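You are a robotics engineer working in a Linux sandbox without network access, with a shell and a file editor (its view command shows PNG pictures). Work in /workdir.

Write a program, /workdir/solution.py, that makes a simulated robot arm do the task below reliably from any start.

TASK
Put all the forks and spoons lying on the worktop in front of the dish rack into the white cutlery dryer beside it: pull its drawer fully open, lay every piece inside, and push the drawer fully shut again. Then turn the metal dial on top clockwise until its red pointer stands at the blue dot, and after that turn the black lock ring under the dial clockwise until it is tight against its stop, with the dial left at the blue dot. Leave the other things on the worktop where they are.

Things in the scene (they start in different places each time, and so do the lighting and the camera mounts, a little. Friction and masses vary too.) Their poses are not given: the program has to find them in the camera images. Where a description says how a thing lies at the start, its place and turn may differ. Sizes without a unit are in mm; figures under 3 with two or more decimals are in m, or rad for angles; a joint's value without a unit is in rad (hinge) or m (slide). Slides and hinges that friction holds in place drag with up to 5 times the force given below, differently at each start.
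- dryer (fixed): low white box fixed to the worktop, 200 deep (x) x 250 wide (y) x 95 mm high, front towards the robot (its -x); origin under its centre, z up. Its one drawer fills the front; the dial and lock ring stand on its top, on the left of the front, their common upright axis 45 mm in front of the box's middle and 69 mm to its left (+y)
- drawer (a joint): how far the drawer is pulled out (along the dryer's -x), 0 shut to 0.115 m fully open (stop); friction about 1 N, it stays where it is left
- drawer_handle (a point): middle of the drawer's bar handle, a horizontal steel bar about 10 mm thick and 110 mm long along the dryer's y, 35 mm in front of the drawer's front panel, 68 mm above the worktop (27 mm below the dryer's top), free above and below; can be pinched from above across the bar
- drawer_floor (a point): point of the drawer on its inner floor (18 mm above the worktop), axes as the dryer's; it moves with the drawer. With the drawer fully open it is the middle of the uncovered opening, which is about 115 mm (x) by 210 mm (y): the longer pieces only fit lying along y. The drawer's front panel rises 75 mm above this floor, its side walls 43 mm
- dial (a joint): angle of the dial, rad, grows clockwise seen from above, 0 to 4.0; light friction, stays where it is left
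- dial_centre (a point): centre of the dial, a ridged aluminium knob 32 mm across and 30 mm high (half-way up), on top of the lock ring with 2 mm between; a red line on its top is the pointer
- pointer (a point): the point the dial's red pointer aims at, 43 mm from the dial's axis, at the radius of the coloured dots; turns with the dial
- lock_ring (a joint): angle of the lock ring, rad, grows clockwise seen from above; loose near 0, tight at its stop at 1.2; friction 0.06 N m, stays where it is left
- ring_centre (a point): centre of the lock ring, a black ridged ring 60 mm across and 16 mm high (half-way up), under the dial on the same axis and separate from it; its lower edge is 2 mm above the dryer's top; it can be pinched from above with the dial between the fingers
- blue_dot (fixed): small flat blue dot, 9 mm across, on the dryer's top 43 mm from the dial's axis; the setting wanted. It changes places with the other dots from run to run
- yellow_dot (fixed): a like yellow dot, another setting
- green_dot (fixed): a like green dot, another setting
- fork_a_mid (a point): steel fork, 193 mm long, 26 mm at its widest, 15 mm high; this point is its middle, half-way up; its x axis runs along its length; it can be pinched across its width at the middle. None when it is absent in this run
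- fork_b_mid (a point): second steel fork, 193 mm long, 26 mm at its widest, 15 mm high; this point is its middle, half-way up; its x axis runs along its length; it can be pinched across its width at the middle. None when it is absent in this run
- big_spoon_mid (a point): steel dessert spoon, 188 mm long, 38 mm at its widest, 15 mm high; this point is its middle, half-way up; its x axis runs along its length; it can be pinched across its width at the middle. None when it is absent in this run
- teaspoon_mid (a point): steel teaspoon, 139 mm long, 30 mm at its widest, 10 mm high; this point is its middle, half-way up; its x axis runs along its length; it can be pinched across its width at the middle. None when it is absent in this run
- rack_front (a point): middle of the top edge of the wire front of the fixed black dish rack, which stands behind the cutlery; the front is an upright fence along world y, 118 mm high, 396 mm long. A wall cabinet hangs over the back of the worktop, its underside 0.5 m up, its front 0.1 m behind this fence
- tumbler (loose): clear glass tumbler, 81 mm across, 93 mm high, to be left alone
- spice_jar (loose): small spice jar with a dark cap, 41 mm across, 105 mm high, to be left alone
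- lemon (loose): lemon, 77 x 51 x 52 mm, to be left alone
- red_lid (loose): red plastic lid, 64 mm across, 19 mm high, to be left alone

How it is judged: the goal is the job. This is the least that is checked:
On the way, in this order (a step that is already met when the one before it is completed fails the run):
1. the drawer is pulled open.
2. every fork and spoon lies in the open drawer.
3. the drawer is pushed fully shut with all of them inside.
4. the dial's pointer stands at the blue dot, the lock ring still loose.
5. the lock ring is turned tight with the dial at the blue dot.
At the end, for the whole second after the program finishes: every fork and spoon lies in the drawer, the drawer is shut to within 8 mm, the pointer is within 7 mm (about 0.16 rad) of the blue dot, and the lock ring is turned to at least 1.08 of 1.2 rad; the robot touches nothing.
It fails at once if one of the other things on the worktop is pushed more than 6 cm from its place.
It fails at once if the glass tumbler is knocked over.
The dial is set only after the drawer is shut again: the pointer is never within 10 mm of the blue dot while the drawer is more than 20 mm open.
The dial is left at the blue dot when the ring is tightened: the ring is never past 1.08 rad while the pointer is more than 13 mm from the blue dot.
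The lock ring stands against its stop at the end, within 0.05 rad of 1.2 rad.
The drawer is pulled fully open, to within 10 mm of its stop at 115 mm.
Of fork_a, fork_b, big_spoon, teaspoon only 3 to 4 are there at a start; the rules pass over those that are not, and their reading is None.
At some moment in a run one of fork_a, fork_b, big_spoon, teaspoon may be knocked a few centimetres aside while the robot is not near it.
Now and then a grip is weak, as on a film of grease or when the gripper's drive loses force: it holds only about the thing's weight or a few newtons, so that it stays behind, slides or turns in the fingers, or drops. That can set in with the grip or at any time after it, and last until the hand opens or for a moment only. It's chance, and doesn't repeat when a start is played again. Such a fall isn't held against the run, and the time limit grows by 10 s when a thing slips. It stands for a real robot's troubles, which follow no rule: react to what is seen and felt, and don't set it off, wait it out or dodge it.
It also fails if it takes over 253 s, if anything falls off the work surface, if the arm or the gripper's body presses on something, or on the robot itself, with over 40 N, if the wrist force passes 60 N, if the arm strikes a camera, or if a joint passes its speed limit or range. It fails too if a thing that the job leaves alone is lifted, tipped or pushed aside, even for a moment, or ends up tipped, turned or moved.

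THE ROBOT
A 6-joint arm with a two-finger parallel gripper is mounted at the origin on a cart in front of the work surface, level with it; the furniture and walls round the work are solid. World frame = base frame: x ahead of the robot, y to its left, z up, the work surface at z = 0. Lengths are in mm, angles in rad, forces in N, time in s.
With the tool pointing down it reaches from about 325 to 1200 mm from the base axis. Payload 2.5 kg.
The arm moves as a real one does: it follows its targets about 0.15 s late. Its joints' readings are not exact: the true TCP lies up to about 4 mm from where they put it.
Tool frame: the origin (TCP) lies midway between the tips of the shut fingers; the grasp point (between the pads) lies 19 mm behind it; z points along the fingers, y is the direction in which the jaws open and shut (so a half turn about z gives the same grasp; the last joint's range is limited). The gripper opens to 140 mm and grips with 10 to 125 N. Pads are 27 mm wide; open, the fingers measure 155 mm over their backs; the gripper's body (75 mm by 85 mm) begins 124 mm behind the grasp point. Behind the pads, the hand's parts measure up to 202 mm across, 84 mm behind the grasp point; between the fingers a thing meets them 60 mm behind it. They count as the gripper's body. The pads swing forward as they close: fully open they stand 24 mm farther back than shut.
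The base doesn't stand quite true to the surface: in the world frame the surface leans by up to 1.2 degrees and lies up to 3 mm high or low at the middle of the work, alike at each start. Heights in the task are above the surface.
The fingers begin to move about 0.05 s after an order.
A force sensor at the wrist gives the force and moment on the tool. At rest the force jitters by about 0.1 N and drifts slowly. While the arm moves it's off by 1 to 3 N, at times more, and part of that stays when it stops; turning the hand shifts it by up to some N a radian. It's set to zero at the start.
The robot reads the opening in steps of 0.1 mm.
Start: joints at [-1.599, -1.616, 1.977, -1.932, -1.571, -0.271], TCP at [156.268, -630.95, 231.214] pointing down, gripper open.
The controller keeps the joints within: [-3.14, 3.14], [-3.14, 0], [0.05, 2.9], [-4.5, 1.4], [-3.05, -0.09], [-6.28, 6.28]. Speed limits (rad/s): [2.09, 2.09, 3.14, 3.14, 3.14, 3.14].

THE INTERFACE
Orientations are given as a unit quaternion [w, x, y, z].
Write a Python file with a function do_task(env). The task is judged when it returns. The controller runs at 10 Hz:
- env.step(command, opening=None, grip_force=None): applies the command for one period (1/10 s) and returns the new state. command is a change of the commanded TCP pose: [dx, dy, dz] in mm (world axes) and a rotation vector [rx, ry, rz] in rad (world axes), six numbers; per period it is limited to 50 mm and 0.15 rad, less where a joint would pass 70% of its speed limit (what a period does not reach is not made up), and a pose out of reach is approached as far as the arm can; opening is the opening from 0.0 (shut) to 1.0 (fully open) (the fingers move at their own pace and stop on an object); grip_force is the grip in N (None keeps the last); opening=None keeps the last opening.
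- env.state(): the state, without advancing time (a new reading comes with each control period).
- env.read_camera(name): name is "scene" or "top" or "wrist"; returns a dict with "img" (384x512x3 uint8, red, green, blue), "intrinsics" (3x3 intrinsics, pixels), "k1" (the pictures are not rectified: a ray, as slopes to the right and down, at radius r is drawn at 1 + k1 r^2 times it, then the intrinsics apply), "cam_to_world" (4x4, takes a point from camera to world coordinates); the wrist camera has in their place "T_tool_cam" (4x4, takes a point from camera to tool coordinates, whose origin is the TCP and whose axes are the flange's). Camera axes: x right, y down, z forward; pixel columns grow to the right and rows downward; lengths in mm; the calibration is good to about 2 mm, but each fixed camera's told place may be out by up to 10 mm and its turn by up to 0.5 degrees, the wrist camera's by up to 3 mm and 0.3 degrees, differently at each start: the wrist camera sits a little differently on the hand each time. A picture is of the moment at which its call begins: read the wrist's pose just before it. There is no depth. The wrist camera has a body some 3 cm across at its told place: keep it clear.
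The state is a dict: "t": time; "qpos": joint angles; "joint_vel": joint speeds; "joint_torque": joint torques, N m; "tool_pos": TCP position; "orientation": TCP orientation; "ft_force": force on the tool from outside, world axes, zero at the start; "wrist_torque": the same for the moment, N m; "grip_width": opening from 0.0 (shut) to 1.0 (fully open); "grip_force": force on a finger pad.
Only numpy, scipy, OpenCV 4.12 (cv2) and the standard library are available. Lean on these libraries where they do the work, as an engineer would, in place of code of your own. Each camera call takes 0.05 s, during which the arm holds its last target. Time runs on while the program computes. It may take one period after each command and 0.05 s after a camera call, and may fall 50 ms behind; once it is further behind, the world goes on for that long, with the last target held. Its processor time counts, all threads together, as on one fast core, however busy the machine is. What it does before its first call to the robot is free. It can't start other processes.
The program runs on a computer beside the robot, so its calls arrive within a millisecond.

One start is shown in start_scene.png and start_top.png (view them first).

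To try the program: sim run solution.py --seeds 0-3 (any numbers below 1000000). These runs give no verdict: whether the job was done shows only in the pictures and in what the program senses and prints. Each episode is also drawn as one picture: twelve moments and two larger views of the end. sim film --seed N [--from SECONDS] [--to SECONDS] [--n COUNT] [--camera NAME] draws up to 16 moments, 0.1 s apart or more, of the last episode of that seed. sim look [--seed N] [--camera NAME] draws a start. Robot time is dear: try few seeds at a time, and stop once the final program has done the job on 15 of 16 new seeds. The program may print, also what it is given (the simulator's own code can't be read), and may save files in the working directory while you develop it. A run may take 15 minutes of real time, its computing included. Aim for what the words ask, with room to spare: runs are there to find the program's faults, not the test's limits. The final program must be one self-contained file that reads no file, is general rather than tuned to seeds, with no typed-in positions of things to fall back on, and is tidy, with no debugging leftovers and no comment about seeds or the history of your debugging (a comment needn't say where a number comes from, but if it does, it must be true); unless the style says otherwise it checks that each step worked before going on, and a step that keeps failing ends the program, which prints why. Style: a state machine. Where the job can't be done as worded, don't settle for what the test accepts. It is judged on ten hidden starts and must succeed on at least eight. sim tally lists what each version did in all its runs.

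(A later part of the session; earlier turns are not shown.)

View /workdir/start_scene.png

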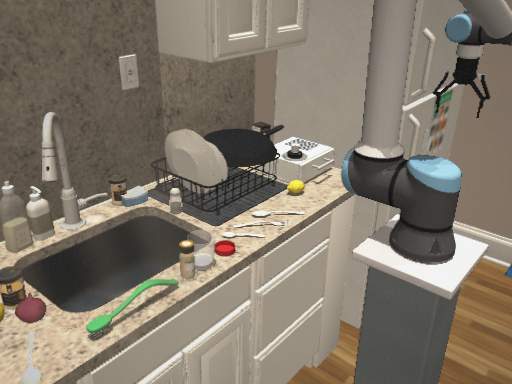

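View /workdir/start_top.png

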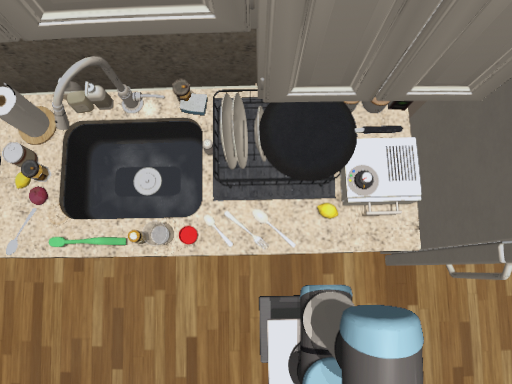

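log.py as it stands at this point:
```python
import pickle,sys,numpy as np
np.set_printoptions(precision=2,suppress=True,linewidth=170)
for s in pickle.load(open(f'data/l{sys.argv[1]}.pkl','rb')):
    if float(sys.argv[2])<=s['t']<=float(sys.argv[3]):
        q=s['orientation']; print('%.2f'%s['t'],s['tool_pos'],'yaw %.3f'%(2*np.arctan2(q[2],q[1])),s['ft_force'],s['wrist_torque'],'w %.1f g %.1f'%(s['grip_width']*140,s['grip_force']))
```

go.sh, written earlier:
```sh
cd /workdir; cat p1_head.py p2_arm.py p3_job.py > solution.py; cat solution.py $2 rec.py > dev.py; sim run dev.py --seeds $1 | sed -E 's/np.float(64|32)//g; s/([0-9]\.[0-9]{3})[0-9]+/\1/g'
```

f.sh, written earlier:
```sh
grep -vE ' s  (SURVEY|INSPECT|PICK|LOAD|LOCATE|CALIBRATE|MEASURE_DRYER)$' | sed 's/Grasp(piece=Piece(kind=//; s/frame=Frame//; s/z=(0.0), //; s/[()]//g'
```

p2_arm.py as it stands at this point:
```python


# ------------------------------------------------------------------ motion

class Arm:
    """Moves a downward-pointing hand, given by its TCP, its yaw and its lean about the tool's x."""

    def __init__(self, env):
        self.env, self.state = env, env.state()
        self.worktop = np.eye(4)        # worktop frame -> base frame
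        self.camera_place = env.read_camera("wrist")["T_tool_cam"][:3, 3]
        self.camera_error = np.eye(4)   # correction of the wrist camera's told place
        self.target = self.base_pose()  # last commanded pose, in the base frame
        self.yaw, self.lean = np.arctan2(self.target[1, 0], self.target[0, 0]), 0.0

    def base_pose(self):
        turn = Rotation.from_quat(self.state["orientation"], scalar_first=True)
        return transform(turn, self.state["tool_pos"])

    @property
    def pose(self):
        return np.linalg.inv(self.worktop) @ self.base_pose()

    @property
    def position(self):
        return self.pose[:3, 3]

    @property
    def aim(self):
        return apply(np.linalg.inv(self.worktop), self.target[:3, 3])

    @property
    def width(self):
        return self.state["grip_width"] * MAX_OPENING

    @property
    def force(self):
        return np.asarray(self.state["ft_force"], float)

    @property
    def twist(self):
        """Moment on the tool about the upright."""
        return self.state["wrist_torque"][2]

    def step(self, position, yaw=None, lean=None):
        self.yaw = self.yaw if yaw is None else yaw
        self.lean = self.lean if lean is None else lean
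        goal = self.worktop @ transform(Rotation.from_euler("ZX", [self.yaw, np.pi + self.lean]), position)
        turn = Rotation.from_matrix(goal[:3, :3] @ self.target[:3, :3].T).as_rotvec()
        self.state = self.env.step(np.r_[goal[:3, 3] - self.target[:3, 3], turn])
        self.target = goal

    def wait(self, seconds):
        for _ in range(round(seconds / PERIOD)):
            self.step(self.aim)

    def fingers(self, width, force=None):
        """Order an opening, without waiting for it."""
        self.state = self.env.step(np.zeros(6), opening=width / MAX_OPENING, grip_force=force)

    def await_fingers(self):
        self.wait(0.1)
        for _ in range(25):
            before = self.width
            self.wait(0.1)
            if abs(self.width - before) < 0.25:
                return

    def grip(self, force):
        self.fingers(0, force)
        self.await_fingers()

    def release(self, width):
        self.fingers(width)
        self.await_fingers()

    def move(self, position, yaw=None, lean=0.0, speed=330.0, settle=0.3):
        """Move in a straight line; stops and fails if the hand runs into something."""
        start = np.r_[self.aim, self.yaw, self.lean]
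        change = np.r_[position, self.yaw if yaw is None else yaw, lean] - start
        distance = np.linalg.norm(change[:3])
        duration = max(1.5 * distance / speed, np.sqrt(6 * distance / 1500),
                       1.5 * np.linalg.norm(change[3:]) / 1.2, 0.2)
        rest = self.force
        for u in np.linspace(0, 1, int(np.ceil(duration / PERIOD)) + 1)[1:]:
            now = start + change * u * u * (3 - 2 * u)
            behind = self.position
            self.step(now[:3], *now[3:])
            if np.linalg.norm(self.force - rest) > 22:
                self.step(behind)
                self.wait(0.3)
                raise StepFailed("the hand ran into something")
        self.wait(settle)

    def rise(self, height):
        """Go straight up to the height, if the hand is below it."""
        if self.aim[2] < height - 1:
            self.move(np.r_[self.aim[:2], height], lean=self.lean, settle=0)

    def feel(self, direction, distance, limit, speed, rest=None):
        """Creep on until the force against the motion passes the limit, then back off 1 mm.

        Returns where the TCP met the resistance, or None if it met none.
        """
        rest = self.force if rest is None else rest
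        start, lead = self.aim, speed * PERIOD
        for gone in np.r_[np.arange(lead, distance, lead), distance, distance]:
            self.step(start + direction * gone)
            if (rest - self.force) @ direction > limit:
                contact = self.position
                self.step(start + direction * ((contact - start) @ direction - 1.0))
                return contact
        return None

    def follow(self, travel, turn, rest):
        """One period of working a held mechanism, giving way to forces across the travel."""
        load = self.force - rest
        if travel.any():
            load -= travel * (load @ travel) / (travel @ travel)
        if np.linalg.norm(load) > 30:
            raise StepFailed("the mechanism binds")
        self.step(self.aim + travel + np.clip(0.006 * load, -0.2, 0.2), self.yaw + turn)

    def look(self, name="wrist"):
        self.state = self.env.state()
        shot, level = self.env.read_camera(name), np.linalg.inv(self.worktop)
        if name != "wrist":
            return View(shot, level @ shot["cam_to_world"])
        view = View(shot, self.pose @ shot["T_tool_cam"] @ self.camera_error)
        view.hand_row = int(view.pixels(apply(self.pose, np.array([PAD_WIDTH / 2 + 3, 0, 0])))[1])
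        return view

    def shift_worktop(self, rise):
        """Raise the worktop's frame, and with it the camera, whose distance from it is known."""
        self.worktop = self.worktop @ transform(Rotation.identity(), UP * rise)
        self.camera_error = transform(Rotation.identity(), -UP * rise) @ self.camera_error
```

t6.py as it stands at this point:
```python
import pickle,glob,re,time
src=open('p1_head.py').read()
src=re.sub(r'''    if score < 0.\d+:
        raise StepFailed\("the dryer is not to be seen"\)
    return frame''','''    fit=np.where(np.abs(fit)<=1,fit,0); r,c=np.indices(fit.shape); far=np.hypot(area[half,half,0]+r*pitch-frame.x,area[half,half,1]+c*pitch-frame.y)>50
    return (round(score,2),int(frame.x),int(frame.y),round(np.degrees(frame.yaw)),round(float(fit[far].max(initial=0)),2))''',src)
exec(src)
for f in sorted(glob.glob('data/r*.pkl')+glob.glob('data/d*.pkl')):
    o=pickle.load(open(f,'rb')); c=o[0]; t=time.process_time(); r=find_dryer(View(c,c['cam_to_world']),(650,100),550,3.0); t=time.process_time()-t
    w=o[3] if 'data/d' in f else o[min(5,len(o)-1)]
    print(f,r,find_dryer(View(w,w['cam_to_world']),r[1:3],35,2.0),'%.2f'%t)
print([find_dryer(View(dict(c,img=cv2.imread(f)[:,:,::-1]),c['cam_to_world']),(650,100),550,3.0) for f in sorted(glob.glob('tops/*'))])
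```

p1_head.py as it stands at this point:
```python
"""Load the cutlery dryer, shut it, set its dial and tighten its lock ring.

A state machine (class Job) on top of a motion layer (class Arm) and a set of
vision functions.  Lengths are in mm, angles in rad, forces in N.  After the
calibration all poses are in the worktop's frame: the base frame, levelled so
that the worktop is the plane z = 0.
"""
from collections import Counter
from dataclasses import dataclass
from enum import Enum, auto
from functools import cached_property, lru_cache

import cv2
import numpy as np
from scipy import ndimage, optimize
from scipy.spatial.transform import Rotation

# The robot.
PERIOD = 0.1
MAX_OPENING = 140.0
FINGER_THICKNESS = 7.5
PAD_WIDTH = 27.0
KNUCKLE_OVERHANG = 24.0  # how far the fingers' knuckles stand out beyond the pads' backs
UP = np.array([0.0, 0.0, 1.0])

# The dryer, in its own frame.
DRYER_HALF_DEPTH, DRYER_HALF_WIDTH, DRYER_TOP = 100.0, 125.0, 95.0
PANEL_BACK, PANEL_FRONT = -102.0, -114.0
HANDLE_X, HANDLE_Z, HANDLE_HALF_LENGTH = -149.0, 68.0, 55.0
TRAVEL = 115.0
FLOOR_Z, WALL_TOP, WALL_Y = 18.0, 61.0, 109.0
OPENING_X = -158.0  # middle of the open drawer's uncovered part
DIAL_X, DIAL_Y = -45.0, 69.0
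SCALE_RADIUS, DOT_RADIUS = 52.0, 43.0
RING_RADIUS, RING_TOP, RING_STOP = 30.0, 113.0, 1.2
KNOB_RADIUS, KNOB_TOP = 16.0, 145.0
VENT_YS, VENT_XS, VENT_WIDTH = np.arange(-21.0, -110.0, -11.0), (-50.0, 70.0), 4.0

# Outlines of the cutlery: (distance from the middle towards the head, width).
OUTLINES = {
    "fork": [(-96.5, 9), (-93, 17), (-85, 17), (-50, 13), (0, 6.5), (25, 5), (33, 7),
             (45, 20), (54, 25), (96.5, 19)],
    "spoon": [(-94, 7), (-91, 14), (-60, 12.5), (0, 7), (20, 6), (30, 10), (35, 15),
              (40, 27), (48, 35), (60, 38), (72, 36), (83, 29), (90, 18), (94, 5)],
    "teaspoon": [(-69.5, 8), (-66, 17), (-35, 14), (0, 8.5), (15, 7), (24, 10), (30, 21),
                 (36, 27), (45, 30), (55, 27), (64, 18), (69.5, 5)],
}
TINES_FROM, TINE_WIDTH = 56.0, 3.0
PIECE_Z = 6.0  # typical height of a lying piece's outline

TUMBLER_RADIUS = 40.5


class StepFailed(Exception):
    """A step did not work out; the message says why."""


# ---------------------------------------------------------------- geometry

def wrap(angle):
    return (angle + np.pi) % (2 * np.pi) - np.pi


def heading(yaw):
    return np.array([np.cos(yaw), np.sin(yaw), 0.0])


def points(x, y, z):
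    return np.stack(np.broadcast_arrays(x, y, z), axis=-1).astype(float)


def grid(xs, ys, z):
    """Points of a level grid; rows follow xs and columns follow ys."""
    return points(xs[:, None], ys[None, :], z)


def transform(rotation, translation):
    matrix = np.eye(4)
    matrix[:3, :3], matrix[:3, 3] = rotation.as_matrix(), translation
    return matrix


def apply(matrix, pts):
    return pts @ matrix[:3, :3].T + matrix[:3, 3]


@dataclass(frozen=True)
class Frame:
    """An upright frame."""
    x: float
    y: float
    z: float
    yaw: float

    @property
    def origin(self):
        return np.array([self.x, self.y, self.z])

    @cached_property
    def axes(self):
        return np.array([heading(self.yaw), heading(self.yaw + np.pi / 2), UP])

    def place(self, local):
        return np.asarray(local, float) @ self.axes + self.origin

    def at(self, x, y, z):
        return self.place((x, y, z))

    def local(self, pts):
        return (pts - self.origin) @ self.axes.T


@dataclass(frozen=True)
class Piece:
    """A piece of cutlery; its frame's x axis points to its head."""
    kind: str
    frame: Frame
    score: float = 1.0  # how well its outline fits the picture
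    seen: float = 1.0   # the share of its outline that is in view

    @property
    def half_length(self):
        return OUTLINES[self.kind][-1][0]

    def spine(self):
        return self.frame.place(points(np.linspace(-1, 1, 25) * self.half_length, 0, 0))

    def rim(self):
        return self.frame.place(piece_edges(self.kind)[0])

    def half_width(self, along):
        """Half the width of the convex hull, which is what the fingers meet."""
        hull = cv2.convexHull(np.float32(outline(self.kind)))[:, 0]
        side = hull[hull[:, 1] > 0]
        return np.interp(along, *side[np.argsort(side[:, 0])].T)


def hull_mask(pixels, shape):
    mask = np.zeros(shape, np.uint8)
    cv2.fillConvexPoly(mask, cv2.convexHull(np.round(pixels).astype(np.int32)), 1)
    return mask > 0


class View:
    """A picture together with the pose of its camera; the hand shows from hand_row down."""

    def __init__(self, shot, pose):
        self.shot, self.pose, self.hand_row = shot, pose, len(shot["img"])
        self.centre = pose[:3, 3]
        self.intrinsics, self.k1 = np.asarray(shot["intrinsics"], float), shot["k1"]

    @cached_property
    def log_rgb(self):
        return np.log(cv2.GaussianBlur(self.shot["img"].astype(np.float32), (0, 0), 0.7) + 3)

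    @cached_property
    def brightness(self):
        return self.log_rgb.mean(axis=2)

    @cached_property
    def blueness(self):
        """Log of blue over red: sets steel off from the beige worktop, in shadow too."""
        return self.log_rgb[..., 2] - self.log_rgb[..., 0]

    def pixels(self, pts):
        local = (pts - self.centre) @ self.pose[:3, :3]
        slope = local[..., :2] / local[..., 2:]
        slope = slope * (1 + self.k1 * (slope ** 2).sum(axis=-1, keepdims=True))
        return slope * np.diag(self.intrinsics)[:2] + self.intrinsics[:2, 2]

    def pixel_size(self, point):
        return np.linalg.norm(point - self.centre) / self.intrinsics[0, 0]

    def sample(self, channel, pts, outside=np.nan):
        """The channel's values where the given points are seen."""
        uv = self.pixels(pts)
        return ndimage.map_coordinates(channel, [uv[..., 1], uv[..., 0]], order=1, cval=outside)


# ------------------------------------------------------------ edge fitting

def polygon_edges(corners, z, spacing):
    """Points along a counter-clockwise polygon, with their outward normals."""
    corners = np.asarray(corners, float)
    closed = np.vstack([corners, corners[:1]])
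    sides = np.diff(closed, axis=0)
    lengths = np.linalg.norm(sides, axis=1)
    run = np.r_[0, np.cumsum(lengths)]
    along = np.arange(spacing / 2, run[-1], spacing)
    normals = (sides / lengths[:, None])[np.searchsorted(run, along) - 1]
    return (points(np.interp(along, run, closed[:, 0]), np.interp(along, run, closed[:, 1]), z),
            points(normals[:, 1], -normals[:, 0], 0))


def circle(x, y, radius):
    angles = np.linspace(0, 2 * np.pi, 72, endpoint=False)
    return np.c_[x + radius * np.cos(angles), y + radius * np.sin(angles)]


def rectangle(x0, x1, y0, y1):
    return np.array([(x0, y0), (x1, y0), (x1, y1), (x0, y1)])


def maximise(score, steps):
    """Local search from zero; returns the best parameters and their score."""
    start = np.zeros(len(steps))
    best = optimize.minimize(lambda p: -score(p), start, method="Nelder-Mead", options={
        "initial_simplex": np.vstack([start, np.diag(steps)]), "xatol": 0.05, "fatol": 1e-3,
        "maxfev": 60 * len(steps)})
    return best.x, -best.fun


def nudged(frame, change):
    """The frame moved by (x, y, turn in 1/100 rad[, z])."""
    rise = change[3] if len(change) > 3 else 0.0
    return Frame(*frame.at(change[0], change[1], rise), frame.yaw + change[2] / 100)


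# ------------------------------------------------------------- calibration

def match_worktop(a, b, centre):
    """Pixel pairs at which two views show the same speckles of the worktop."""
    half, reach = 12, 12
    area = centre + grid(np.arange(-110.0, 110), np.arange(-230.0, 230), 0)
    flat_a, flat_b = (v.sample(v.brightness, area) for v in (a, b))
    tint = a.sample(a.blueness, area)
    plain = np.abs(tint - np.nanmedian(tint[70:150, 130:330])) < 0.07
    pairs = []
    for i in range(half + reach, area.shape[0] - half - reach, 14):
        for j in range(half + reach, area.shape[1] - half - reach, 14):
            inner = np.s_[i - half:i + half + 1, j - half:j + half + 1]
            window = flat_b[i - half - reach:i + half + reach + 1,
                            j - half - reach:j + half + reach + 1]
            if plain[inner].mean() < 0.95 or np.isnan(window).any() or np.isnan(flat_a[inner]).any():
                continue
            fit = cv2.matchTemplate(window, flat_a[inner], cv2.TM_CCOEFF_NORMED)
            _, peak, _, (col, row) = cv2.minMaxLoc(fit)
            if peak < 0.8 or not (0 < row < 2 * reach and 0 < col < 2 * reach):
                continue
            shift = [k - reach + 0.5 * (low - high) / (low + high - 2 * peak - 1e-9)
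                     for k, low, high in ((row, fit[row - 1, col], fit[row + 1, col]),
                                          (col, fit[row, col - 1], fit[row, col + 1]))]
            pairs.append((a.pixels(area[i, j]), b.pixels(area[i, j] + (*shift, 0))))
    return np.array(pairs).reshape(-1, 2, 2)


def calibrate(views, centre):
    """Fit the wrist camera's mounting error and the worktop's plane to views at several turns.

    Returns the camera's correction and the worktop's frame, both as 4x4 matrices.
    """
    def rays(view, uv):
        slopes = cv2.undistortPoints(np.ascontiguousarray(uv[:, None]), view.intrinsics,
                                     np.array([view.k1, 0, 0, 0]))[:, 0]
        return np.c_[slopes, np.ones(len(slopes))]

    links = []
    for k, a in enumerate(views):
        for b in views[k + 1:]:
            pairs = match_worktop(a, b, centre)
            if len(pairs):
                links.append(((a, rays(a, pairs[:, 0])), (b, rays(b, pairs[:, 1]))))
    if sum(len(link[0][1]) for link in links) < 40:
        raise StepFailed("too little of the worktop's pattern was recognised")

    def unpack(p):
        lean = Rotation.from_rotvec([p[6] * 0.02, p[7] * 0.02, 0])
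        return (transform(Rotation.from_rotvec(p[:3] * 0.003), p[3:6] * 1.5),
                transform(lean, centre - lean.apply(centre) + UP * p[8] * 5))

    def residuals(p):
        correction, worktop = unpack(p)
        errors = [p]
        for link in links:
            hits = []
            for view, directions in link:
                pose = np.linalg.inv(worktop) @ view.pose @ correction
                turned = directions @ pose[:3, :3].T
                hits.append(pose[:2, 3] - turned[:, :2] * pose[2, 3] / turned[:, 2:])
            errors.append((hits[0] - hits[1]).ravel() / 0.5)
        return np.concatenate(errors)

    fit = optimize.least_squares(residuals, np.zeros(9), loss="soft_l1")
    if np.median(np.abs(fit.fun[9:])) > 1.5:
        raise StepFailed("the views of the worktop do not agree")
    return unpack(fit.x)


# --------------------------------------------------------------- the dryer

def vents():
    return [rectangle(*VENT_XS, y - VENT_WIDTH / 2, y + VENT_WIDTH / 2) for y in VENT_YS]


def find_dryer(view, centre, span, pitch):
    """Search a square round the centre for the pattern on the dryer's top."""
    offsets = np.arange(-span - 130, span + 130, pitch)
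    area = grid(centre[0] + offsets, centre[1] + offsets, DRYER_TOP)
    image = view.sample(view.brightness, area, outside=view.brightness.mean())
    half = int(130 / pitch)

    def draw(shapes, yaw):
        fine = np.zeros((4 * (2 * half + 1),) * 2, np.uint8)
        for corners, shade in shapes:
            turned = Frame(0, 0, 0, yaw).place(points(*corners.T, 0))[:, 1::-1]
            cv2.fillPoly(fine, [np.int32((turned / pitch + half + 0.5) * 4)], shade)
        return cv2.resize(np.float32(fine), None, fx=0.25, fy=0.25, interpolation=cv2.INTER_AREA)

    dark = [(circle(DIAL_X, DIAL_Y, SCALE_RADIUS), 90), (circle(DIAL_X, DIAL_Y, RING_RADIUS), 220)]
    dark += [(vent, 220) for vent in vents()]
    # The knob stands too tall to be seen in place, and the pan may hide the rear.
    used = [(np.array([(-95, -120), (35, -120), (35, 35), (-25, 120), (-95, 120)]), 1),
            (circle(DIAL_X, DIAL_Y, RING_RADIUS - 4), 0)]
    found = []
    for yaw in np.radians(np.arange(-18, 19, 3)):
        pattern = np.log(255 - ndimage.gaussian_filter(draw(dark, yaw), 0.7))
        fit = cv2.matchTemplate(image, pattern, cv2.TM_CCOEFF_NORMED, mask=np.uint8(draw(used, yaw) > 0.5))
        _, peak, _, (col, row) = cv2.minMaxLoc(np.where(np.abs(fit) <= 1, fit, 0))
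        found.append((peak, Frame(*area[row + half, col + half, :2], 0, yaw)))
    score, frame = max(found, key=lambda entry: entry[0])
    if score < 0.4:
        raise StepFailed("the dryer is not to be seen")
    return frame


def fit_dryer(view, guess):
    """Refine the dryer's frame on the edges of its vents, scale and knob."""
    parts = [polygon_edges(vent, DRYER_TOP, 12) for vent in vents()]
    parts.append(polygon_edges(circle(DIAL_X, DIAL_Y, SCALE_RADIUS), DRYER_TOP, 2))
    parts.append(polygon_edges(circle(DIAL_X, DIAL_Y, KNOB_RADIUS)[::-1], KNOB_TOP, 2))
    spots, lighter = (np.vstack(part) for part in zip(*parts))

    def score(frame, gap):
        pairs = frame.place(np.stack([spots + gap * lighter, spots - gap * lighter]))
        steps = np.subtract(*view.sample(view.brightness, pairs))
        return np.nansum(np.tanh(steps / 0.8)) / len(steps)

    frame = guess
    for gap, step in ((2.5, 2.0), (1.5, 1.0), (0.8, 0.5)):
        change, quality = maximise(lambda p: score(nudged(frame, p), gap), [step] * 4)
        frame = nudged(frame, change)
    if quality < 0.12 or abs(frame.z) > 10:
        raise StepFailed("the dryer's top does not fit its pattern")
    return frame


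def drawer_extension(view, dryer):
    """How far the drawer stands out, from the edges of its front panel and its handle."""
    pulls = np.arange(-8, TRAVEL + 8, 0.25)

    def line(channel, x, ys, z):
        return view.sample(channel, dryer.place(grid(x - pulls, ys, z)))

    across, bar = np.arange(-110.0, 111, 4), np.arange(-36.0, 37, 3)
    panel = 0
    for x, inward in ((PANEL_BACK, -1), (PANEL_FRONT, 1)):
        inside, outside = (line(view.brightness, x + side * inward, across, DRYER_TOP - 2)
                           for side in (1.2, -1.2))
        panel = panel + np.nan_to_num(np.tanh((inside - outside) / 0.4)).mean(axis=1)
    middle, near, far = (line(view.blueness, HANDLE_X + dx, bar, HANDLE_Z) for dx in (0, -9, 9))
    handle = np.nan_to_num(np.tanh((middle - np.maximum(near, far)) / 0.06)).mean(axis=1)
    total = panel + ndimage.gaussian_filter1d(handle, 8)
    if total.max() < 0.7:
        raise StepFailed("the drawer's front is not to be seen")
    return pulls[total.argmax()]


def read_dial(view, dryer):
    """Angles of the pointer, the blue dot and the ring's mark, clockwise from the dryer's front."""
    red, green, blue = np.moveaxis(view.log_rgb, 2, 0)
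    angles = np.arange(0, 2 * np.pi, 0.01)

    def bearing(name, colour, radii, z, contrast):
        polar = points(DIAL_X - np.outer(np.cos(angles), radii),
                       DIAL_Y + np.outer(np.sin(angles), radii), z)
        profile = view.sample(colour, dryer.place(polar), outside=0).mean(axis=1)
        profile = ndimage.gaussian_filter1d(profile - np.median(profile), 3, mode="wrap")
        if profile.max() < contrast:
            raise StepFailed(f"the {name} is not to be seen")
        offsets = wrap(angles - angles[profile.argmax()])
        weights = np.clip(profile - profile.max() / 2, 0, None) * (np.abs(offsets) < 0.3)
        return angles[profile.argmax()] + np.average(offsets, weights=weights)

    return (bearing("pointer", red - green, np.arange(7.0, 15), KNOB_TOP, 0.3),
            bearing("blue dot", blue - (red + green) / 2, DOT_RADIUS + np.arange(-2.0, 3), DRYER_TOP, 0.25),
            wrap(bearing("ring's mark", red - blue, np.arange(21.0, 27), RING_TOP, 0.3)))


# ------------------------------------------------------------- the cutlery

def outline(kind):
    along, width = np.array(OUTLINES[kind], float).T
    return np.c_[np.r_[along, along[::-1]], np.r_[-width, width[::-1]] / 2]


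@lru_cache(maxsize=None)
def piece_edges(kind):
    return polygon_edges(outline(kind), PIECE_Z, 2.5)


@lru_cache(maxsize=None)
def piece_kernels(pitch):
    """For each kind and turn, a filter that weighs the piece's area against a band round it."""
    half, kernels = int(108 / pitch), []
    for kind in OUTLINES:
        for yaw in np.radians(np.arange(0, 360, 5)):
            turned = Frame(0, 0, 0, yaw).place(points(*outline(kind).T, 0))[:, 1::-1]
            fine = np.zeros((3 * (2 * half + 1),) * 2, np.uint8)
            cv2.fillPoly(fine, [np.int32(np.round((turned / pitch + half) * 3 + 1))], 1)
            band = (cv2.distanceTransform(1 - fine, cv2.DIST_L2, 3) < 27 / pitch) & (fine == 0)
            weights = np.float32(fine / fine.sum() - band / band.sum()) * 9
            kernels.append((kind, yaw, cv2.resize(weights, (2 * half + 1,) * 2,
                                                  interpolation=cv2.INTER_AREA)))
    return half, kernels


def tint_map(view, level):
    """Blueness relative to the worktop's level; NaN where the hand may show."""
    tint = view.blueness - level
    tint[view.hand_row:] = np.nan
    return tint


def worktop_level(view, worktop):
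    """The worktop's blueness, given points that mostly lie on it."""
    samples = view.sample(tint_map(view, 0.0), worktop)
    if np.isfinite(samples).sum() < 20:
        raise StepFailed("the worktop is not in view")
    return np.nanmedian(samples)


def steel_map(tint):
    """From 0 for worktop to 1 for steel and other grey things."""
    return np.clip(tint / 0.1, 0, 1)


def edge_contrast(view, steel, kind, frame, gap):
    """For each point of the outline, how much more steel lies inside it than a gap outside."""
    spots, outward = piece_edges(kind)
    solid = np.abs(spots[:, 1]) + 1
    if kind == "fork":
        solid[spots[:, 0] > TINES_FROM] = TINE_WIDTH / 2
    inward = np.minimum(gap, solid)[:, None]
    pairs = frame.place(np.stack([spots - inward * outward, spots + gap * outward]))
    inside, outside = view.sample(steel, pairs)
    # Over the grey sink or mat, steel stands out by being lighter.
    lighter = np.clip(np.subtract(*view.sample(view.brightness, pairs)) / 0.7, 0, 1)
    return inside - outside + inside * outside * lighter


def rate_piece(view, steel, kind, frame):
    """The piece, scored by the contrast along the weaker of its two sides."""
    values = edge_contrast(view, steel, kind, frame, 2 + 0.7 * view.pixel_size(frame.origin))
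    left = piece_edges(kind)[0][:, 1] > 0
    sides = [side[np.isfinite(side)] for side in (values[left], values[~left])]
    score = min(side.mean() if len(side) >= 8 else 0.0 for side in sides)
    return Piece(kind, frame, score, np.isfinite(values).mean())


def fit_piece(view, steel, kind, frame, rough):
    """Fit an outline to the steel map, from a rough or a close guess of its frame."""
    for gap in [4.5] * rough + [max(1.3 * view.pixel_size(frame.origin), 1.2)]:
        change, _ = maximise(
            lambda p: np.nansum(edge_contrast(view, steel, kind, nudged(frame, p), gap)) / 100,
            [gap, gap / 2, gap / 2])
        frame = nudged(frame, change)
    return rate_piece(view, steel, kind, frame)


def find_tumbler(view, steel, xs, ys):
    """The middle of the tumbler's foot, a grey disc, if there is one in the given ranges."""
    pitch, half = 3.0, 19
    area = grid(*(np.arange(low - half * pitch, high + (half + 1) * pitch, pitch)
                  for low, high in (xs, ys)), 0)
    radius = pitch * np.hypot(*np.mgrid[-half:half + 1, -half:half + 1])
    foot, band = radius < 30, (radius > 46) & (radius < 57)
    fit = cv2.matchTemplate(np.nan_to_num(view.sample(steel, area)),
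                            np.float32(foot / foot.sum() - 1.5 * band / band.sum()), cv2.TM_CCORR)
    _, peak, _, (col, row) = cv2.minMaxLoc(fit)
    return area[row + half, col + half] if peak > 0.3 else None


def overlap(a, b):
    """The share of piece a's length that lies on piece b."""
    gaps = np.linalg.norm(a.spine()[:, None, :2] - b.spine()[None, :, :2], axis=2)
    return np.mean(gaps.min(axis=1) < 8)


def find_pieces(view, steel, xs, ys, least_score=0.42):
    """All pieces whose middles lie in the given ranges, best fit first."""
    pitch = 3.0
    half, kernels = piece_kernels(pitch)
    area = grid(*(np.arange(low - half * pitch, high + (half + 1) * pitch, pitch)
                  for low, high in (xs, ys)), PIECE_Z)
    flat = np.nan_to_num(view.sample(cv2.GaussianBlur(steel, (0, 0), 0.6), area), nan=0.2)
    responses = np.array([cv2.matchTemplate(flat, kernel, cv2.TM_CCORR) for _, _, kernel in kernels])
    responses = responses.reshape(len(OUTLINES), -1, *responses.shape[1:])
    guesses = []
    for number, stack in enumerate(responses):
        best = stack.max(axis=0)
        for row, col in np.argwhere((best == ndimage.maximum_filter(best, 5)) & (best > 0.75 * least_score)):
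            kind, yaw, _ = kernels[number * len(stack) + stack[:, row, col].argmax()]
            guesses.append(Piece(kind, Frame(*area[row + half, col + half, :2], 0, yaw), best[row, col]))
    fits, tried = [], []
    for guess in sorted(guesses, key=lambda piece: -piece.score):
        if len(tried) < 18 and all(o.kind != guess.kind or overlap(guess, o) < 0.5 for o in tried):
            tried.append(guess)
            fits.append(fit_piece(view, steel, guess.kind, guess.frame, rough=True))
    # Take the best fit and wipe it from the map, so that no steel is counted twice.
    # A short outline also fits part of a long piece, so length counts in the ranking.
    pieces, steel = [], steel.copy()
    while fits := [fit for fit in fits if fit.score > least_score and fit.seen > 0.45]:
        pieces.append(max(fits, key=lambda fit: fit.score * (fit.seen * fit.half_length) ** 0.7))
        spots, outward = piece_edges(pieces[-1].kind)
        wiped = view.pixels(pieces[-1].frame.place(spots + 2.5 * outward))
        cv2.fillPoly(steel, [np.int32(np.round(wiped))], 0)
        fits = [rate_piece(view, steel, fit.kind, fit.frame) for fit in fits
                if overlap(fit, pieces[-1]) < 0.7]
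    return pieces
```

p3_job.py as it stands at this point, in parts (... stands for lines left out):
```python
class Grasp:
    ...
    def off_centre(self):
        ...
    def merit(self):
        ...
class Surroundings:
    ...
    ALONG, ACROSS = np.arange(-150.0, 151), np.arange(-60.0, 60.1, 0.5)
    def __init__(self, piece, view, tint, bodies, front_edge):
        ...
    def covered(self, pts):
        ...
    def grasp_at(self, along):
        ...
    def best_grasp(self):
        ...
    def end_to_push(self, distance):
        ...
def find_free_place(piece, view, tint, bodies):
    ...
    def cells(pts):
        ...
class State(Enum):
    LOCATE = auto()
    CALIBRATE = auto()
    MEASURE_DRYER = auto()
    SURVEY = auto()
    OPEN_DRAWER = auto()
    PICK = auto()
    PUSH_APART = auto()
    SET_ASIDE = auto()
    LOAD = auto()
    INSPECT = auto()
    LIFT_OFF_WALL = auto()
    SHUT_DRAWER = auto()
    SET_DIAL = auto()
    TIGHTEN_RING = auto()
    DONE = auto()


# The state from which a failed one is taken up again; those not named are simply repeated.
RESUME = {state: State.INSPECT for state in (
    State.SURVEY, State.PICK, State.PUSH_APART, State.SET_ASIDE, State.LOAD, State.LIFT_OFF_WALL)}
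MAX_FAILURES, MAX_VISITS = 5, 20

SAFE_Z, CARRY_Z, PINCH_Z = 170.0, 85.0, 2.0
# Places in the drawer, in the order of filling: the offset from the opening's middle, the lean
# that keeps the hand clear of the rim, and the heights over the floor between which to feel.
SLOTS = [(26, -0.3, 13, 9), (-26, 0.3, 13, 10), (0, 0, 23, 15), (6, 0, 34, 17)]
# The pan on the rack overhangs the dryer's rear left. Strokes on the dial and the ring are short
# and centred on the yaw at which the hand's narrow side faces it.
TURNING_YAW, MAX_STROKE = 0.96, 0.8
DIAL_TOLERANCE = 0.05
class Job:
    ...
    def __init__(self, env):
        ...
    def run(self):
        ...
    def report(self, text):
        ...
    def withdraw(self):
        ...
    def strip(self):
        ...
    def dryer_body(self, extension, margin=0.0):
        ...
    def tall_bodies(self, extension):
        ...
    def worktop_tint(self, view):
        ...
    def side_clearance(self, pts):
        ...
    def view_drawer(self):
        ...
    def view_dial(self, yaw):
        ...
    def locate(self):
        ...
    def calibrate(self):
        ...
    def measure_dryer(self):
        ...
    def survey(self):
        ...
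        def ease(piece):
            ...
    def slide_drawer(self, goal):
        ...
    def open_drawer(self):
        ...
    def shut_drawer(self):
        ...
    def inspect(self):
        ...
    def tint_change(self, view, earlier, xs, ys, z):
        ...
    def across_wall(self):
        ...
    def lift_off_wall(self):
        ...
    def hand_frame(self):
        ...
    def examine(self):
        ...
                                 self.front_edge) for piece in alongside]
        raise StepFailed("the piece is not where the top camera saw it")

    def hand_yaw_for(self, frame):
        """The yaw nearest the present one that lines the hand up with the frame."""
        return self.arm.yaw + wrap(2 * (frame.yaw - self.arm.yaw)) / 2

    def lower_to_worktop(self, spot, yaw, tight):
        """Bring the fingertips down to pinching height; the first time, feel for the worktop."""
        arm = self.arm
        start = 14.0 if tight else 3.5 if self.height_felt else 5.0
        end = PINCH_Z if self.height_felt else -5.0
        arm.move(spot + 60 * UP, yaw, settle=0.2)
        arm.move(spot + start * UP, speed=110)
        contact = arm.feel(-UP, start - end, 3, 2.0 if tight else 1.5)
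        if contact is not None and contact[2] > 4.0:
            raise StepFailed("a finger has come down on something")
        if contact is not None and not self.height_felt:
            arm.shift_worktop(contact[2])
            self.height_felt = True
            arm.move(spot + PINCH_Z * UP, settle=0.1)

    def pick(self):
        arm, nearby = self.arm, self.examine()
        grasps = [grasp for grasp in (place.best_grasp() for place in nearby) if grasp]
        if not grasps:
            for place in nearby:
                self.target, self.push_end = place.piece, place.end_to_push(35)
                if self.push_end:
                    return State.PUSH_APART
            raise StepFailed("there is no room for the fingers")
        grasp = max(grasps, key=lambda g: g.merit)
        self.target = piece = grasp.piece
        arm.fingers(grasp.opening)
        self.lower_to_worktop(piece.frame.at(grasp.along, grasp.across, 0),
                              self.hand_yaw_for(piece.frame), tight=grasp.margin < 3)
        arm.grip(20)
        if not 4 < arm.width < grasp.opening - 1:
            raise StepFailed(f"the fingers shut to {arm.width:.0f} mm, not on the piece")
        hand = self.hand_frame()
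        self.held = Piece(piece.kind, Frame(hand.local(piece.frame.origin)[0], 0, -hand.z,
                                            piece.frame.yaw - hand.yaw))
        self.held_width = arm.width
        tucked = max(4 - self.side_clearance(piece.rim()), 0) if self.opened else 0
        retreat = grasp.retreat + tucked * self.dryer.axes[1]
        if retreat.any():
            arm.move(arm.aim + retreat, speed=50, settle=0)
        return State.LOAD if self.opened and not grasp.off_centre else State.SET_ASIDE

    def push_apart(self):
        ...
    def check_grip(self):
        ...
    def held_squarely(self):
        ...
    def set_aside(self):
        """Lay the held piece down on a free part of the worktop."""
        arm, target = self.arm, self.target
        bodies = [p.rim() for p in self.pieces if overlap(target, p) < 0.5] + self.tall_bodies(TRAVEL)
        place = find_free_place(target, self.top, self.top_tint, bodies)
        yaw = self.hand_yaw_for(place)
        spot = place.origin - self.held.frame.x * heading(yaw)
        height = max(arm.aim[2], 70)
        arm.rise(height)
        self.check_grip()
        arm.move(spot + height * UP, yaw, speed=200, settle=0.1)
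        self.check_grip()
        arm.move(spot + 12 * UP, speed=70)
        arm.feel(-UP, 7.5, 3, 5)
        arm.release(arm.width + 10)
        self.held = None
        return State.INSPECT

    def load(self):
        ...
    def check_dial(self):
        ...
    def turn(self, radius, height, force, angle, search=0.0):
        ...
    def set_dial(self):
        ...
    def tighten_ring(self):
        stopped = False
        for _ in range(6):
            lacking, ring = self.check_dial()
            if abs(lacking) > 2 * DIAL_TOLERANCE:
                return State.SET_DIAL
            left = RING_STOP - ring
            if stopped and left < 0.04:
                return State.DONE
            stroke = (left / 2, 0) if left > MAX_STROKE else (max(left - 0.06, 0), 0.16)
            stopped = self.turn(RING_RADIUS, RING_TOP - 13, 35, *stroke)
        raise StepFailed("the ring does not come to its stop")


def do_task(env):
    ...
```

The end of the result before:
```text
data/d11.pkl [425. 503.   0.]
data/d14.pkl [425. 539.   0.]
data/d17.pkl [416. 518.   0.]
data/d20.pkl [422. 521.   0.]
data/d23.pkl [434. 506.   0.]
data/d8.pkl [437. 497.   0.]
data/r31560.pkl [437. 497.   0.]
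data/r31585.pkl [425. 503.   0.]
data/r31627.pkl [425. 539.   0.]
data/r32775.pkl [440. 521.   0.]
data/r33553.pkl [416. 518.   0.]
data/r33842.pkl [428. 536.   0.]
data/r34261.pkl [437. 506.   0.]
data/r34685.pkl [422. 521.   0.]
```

```bash
cd /workdir; cat > real.sh <<'E'
cd /workdir; sim run solution.py --seeds $1 > out_$1.txt; grep -vE ' s  (SURVEY|INSPECT|PICK|LOAD|LOCATE|CALIBRATE|MEASURE_DRYER|SET_DIAL|TIGHTEN_RING|OPEN_DRAWER)$|printed:' out_$1.txt | sed 's/(forces smoothed.*limit)//'
E
bash real.sh 100-103
```

```text
seed 100: ran (126.35 s, 7.45 s of it while the program computed)
  peaks : {'wrist_N': 20.26, 'joint_speed': 0.4}
      18.6 s  0 loaded; on the worktop: ['fork', 'fork', 'teaspoon']
      31.4 s  0 loaded; on the worktop: ['fork', 'fork', 'teaspoon']
      50.8 s  1 loaded; on the worktop: ['fork', 'teaspoon']
      68.3 s  2 loaded; on the worktop: ['fork']
      87.5 s  3 loaded; on the worktop: []
      87.5 s  SHUT_DRAWER
     101.8 s  pointer 1.06, blue dot 1.98, ring 0.03 rad
     107.0 s  pointer 1.52, blue dot 1.99, ring 0.03 rad
     112.2 s  pointer 2.00, blue dot 1.99, ring 0.03 rad
     112.8 s  pointer 2.00, blue dot 1.98, ring 0.03 rad
     118.5 s  pointer 1.99, blue dot 1.99, ring 0.62 rad
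     125.0 s  pointer 2.00, blue dot 1.99, ring 1.20 rad
     125.0 s  done: 3 pieces in the shut drawer, dial set, ring tight
seed 101: ran (152.12 s, 9.57 s of it while the program computed)
  peaks : {'wrist_N': 39.6, 'joint_speed': 0.53}
      17.5 s  0 loaded; on the worktop: ['spoon', 'fork', 'fork', 'teaspoon']
      29.9 s  0 loaded; on the worktop: ['spoon', 'fork', 'fork', 'teaspoon']
      49.4 s  1 loaded; on the worktop: ['fork', 'fork', 'teaspoon']
      65.0 s  2 loaded; on the worktop: ['fork', 'teaspoon']
      83.6 s  3 loaded; on the worktop: ['teaspoon']
      91.5 s  LOAD failed: the hand ran into something
      95.9 s  3 loaded; on the worktop: ['teaspoon']
     103.8 s  LOAD failed: the hand ran into something
     108.2 s  3 loaded; on the worktop: ['teaspoon']
     115.6 s  LOAD failed: the hand ran into something
     120.0 s  3 loaded; on the worktop: ['teaspoon']
     127.8 s  LOAD failed: the hand ran into something
     132.1 s  3 loaded; on the worktop: ['teaspoon']
     139.6 s  LOAD failed: the hand ran into something
     143.9 s  3 loaded; on the worktop: ['teaspoon']
     150.8 s  giving up: LOAD keeps failing
seed 102: ran (119.95 s, 4.85 s of it while the program computed)
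  peaks : {'wrist_N': 17.95, 'joint_speed': 0.46}
      18.4 s  0 loaded; on the worktop: ['fork', 'fork', 'teaspoon']
      30.5 s  0 loaded; on the worktop: ['fork', 'fork', 'teaspoon']
      47.0 s  1 loaded; on the worktop: ['fork', 'teaspoon']
      62.4 s  2 loaded; on the worktop: ['teaspoon']
      81.8 s  3 loaded; on the worktop: []
      81.8 s  SHUT_DRAWER
      95.7 s  pointer 1.01, blue dot 1.99, ring 0.16 rad
     100.8 s  pointer 1.50, blue dot 1.99, ring 0.16 rad
     106.0 s  pointer 1.98, blue dot 1.98, ring 0.16 rad
     106.6 s  pointer 1.98, blue dot 1.98, ring 0.16 rad
     112.2 s  pointer 1.98, blue dot 1.99, ring 0.68 rad
     118.6 s  pointer 1.98, blue dot 1.98, ring 1.20 rad
     118.6 s  done: 3 pieces in the shut drawer, dial set, ring tight
seed 103: ran (119.43 s, 6.08 s of it while the program computed)
  peaks : {'wrist_N': 17.5, 'joint_speed': 0.48}
      18.2 s  0 loaded; on the worktop: ['spoon', 'fork', 'teaspoon']
      30.3 s  0 loaded; on the worktop: ['spoon', 'fork', 'teaspoon']
      49.2 s  1 loaded; on the worktop: ['spoon', 'fork']
      66.7 s  2 loaded; on the worktop: ['spoon']
      86.3 s  3 loaded; on the worktop: []
      86.3 s  SHUT_DRAWER
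      99.9 s  pointer 0.89, blue dot 1.59, ring 0.17 rad
     105.4 s  pointer 1.56, blue dot 1.59, ring 0.17 rad
     106.1 s  pointer 1.57, blue dot 1.59, ring 0.17 rad
     111.7 s  pointer 1.57, blue dot 1.59, ring 0.68 rad
     118.1 s  pointer 1.57, blue dot 1.59, ring 1.20 rad
     118.1 s  done: 3 pieces in the shut drawer, dial set, ring tight
seed 100 drawn, picture: /workdir/pics/film_30_100.png
seed 101 drawn, picture: /workdir/pics/film_30_101.png
seed 102 drawn, picture: /workdir/pics/film_30_102.png
seed 103 drawn, picture: /workdir/pics/film_30_103.png
4 run
```

```bash
cd /workdir; sim film --seed 101 --from 83 --to 93 --n 12 --camera wrist; sim film --seed 101 --from 88 --to 92 --n 6 --camera top; grep -n "" out_100-103.txt | sed -n '/seed 101/,/seed 102/p' | sed -n 24,36p
```

```text
picture: /workdir/pics/part_0_101.png
picture: /workdir/pics/part_1_101.png
62:      65.0 s  PICK
63:      72.3 s  LOAD
64:      81.0 s  INSPECT
65:      83.5 s  SURVEY
66:      83.6 s  3 loaded; on the worktop: ['teaspoon']
67:      83.6 s  PICK
68:      91.0 s  LOAD
69:      91.5 s  LOAD failed: the hand ran into something
70:      92.8 s  INSPECT
71:      95.8 s  SURVEY
72:      95.9 s  3 loaded; on the worktop: ['teaspoon']
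73:      95.9 s  PICK
74:     103.3 s  LOAD
```

View /workdir/pics/part_0_101.png

View /workdir/pics/part_1_101.png

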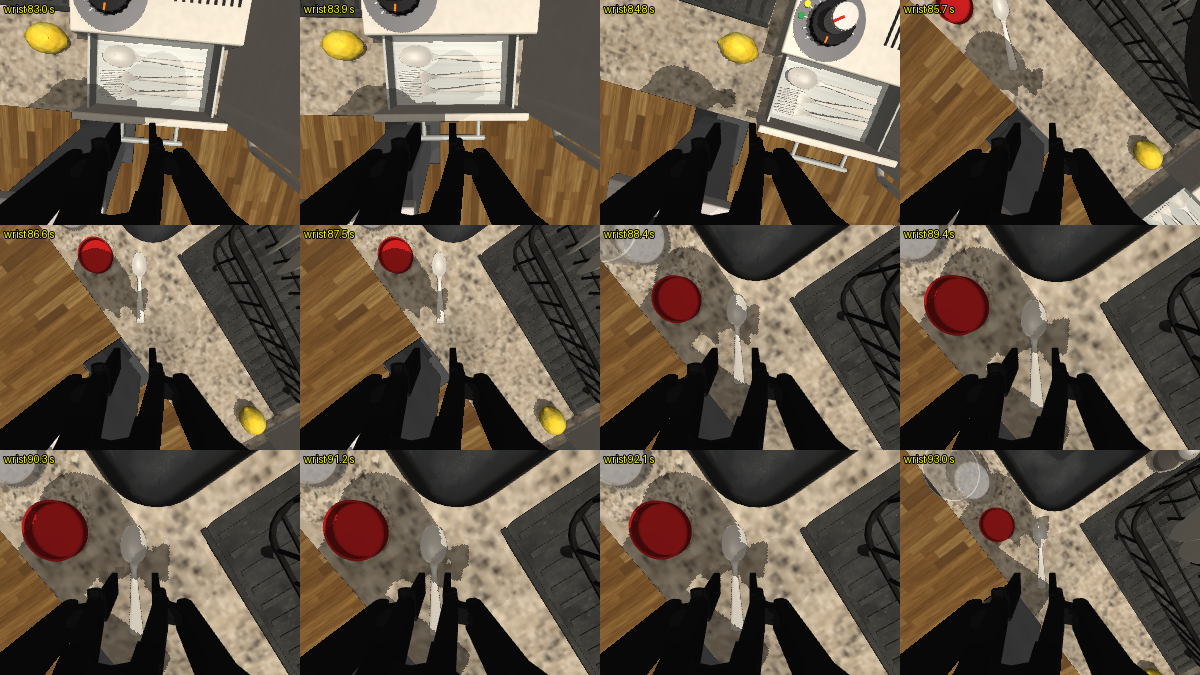

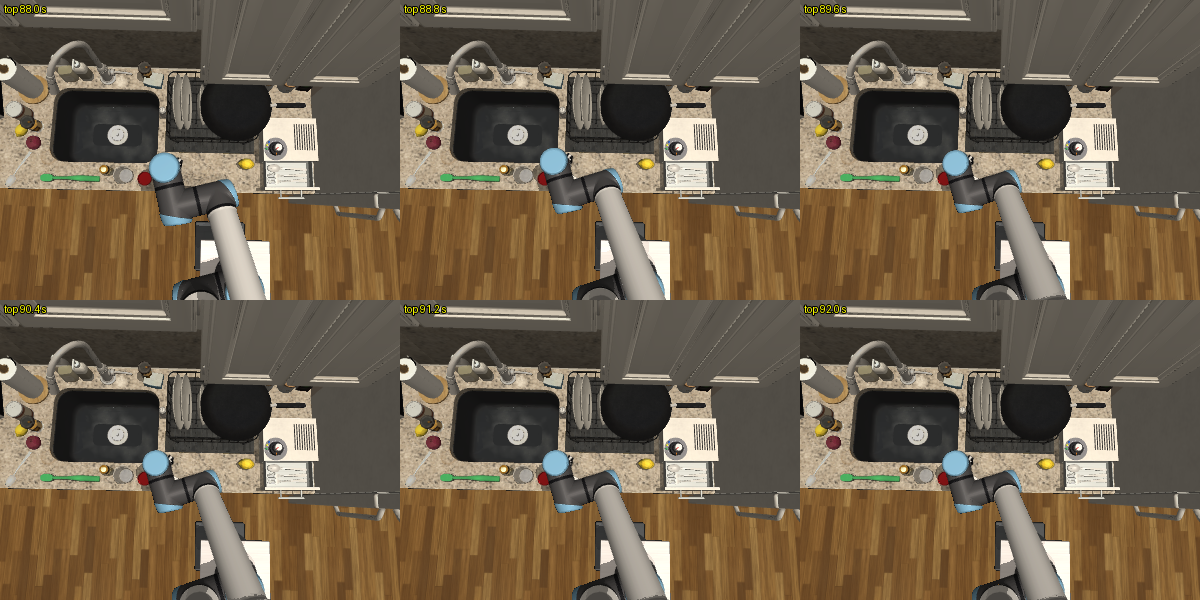

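```bash
cd /workdir; cat > stop.py <<'E'

MAX_FAILURES=1
_sw=Arm.shift_worktop
def _s(self,r): print('SHIFT',r,self.position,self.worktop[2]); _sw(self,r)
Arm.shift_worktop=_s
_g=Arm.grip
def _gg(self,f):
    f0=self.force; _g(self,f); print('GRIP %.1f'%self.state['t'],self.position.round(2),(self.force-f0).round(1),round(self.width,1))
Arm.grip=_gg
Job.shut_drawer=lambda self: State.DONE
E
bash go.sh 101 stop.py | bash f.sh > o.txt; cat o.txt; k=$(grep KEY o.txt | awk '{print $2}'); t=$(grep GRIP o.txt | tail -1 | awk '{print $2}'); python3 log.py $k $(python3 -c "print($t-2,$t+1)")
```

```text
seed 101: ran 105.48 s, 7.88 s of it while the program computed
  peaks forces smoothed over 0.04 s; joint_speed as a share of its limit: {'wrist_N': 34.51, 'joint_speed': 0.53}
  printed:
      18.6 s  0 loaded; on the worktop: ['spoon', 'fork', 'fork', 'teaspoon']
      18.6 s  OPEN_DRAWER
    GRIP 22.6 [ 450.06 -241.49   55.11] [-1.1  1.6  3.5] 9.6
      30.8 s  0 loaded; on the worktop: ['spoon', 'fork', 'fork', 'teaspoon']
    SHIFT -0.879 [472.743  35.955  -0.834] [ 0.016 -0.012  0.999  -8.295]
    GRIP 40.7 [472.84  35.95   2.12] [-0.6  0.4  3.1] 27.7
      50.5 s  1 loaded; on the worktop: ['fork', 'fork', 'teaspoon']
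    GRIP 57.1 [471.   139.59   2.14] [-0.4 -0.2  2.6] 21.1
      66.6 s  2 loaded; on the worktop: ['fork', 'teaspoon']
    GRIP 73.4 [419.65 202.83   2.14] [-0.5 -0.   3.3] 21.1
      84.7 s  3 loaded; on the worktop: ['teaspoon']
    GRIP 92.0 [459.16 331.48   2.21] [-18.2   5.9  24.3] 23.7
      92.5 s  LOAD failed: the hand ran into something
      96.9 s  3 loaded; on the worktop: ['teaspoon']
    GRIP 104.2 [458.48 331.98   2.21] [-18.6   5.8  24.4] 23.8
     104.2 s  giving up: LOAD keeps failing
    KEY 31854 30
seed 101 drawn, picture: /workdir/pics/film_31_101.png
1 run
102.28 [458.92 331.54  20.18] yaw 0.986 [ 0.35 -4.77 -0.34] [ 0.12  0.04 -0.16] w 40.3 g 0.0
102.38 [458.98 331.39  10.84] yaw 0.986 [ 0.64 -4.89 -0.86] [ 0.12  0.02 -0.17] w 40.3 g 0.0
102.48 [459.02 331.27   3.68] yaw 0.986 [-0.07 -4.21  0.14] [ 0.11  0.03 -0.17] w 40.3 g 0.0
102.58 [459.01 331.18  -0.4 ] yaw 0.986 [-0.24 -4.43  0.04] [ 0.11  0.02 -0.17] w 40.3 g 0.0
102.68 [459.07 331.19  -1.72] yaw 0.986 [-0.17 -4.4   0.19] [ 0.12  0.02 -0.16] w 40.3 g 0.0
102.78 [459.15 331.21  -1.97] yaw 0.986 [-0.18 -4.43  0.4 ] [ 0.12  0.01 -0.17] w 40.3 g 0.0
102.88 [459.18 331.23  -2.03] yaw 0.986 [-0.36 -4.36  0.51] [ 0.12  0.01 -0.17] w 40.3 g 0.0
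102.98 [459.2  331.23  -2.13] yaw 0.986 [-0.33 -4.42  0.46] [ 0.12  0.   -0.16] w 40.3 g 0.0
103.08 [459.2  331.23  -2.27] yaw 0.986 [-0.25 -4.24  0.4 ] [ 0.13  0.01 -0.16] w 40.3 g 0.0
103.18 [459.19 331.23  -2.43] yaw 0.986 [-0.24 -4.28  0.44] [ 0.12  0.01 -0.16] w 40.3 g 0.0
103.28 [459.2  331.23  -2.57] yaw 0.986 [-0.41 -4.42  0.57] [ 0.13  0.01 -0.16] w 40.3 g 0.0
103.38 [459.2  331.23  -2.72] yaw 0.986 [-0.27 -4.4   0.35] [ 0.13  0.01 -0.16] w 40.3 g 0.0
103.48 [459.21 331.22  -2.86] yaw 0.986 [-0.23 -4.43  0.2 ] [ 0.12  0.01 -0.16] w 40.3 g 0.0
103.58 [459.21 331.23  -3.01] yaw 0.986 [-0.3  -4.53  0.21] [ 0.12  0.02 -0.16] w 40.3 g 0.0
103.68 [459.21 331.22  -3.17] yaw 0.986 [-0.21 -4.47  0.23] [ 0.12  0.01 -0.16] w 40.3 g 0.0
103.78 [459.22 331.22  -3.32] yaw 0.986 [-0.2  -4.44  0.35] [ 0.12  0.02 -0.16] w 40.3 g 0.0
103.88 [459.22 331.22  -3.45] yaw 0.986 [-0.22 -4.38  0.32] [ 0.13  0.01 -0.17] w 40.3 g 0.0
103.98 [459.21 331.22  -3.52] yaw 0.986 [-0.24 -4.5   0.27] [ 0.12  0.02 -0.16] w 30.4 g 0.0
104.08 [458.5  331.99  -3.33] yaw 0.987 [-19.04   1.7   25.67] [ 2.37  6.84 -0.12] w 23.8 g 20.9
104.18 [458.47 331.99  -3.34] yaw 0.987 [-18.84   1.43  24.72] [ 2.31  6.77 -0.12] w 23.8 g 20.4
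```

```bash
cd /workdir; python3 - <<'E'
s=open('p2_arm.py').read()
s=s.replace('''    @property
    def force(self):''','''    @property
    def setback(self):
        """About how far the fingertips stand behind the TCP at the present opening."""
        return FULL_SETBACK * self.state["grip_width"] ** 2.6

    @property
    def force(self):''').replace('FULL_SETBACK * self.state["grip_width"] ** 2.6','FULL_SETBACK * max(self.state["grip_width"], 0) ** 2.6')
open('p2_arm.py','w').write(s)
s=open('p1_head.py').read()
s=s.replace("FINGER_THICKNESS = 7.5\n","FULL_SETBACK = 24.0  # how much farther back the pads stand fully open than shut\nFINGER_THICKNESS = 7.5\n")
open('p1_head.py','w').write(s)
s=open('p3_job.py').read()
a=s.index("    def lower_to_worktop("); b=s.index("    def pick(")
s=s[:a]+'''    def lower_to_worktop(self, spot, yaw, tight):
        """Feel for the worktop at the spot and stop with the fingertips just above it."""
        arm = self.arm
        doubt = 2.5 if self.height_felt else 5.0
        start = 14.0 if tight else doubt
        arm.move(spot + 60 * UP, yaw, settle=0.2)
        arm.move(spot + start * UP, speed=110)
        contact = arm.feel(-UP, start + doubt + arm.setback, 3, 2.0 if tight else 1.5)
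        # Over the worktop's edge there is nothing to feel.
        if contact is not None:
            surface = contact[2] + arm.setback
            if surface > doubt:
                raise StepFailed("a finger has come down on something")
            arm.shift_worktop(surface)
            self.height_felt = True
        arm.move(spot + PINCH_Z * UP, settle=0.1)

'''+s[b:]
s=s.replace("SAFE_Z, CARRY_Z, PINCH_Z = 170.0, 85.0, 2.0","SAFE_Z, CARRY_Z, PINCH_Z = 170.0, 85.0, 1.3")
s=s.replace('''        if retreat.any():
            arm.move(arm.aim + retreat, speed=50, settle=0)
''','''        arm.step(arm.aim + 0.7 * UP)
        arm.wait(0.2)
        if retreat.any():
            arm.move(arm.aim + retreat, speed=50, settle=0)
''')
s=s.replace("arm.feel(-UP, 7.5, 3, 5)","arm.feel(-UP, 8, 3, 5)").replace("RING_TOP - 13","RING_TOP - 14")
open('p3_job.py','w').write(s)
E
bash go.sh 101 stop.py | bash f.sh
```

```text
seed 101: ran 112.53 s, 5.78 s of it while the program computed
  peaks forces smoothed over 0.04 s; joint_speed as a share of its limit: {'wrist_N': 16.18, 'joint_speed': 0.52}
  printed:
      17.6 s  0 loaded; on the worktop: ['spoon', 'fork', 'fork', 'teaspoon']
      17.6 s  OPEN_DRAWER
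    GRIP 21.8 [ 450.15 -241.43   55.12] [-1.3  1.6  3.6] 9.6
      30.0 s  0 loaded; on the worktop: ['spoon', 'fork', 'fork', 'teaspoon']
    SHIFT 0.371 [472.799  35.962  -0.812] [ 0.017 -0.012  0.999 -8.619  ]
    GRIP 39.9 [472.88  35.96   1.42] [-0.4  0.2  2.6] 27.7
      50.0 s  1 loaded; on the worktop: ['fork', 'fork', 'teaspoon']
    SHIFT 0.394 [ 4.710e+02  1.398e+02 -3.162e-01] [ 0.017 -0.012  0.999 -8.248]
    GRIP 58.0 [471.13 139.88   1.4 ] [-0.  -0.2  1.6] 21.0
      67.8 s  2 loaded; on the worktop: ['fork', 'teaspoon']
    SHIFT 0.324 [ 4.199e+02  2.031e+02 -3.954e-01] [ 0.017 -0.012  0.999 -7.853]
    GRIP 75.7 [420.09 203.2    1.42] [ 0.1 -0.3  1.8] 21.0
      87.2 s  3 loaded; on the worktop: ['teaspoon']
    SHIFT 0.316 [460.085 330.984  -0.586] [ 0.017 -0.012  0.999 -7.529]
    GRIP 96.0 [460.2  331.02   1.41] [ 0.3 -0.   1.5] 23.2
     111.1 s  4 loaded; on the worktop: []
     111.1 s  SHUT_DRAWER
     111.1 s  done: 4 pieces in the shut drawer, dial set, ring tight
    KEY 31854 31
seed 101 drawn, picture: /workdir/pics/film_32_101.png
1 run
```

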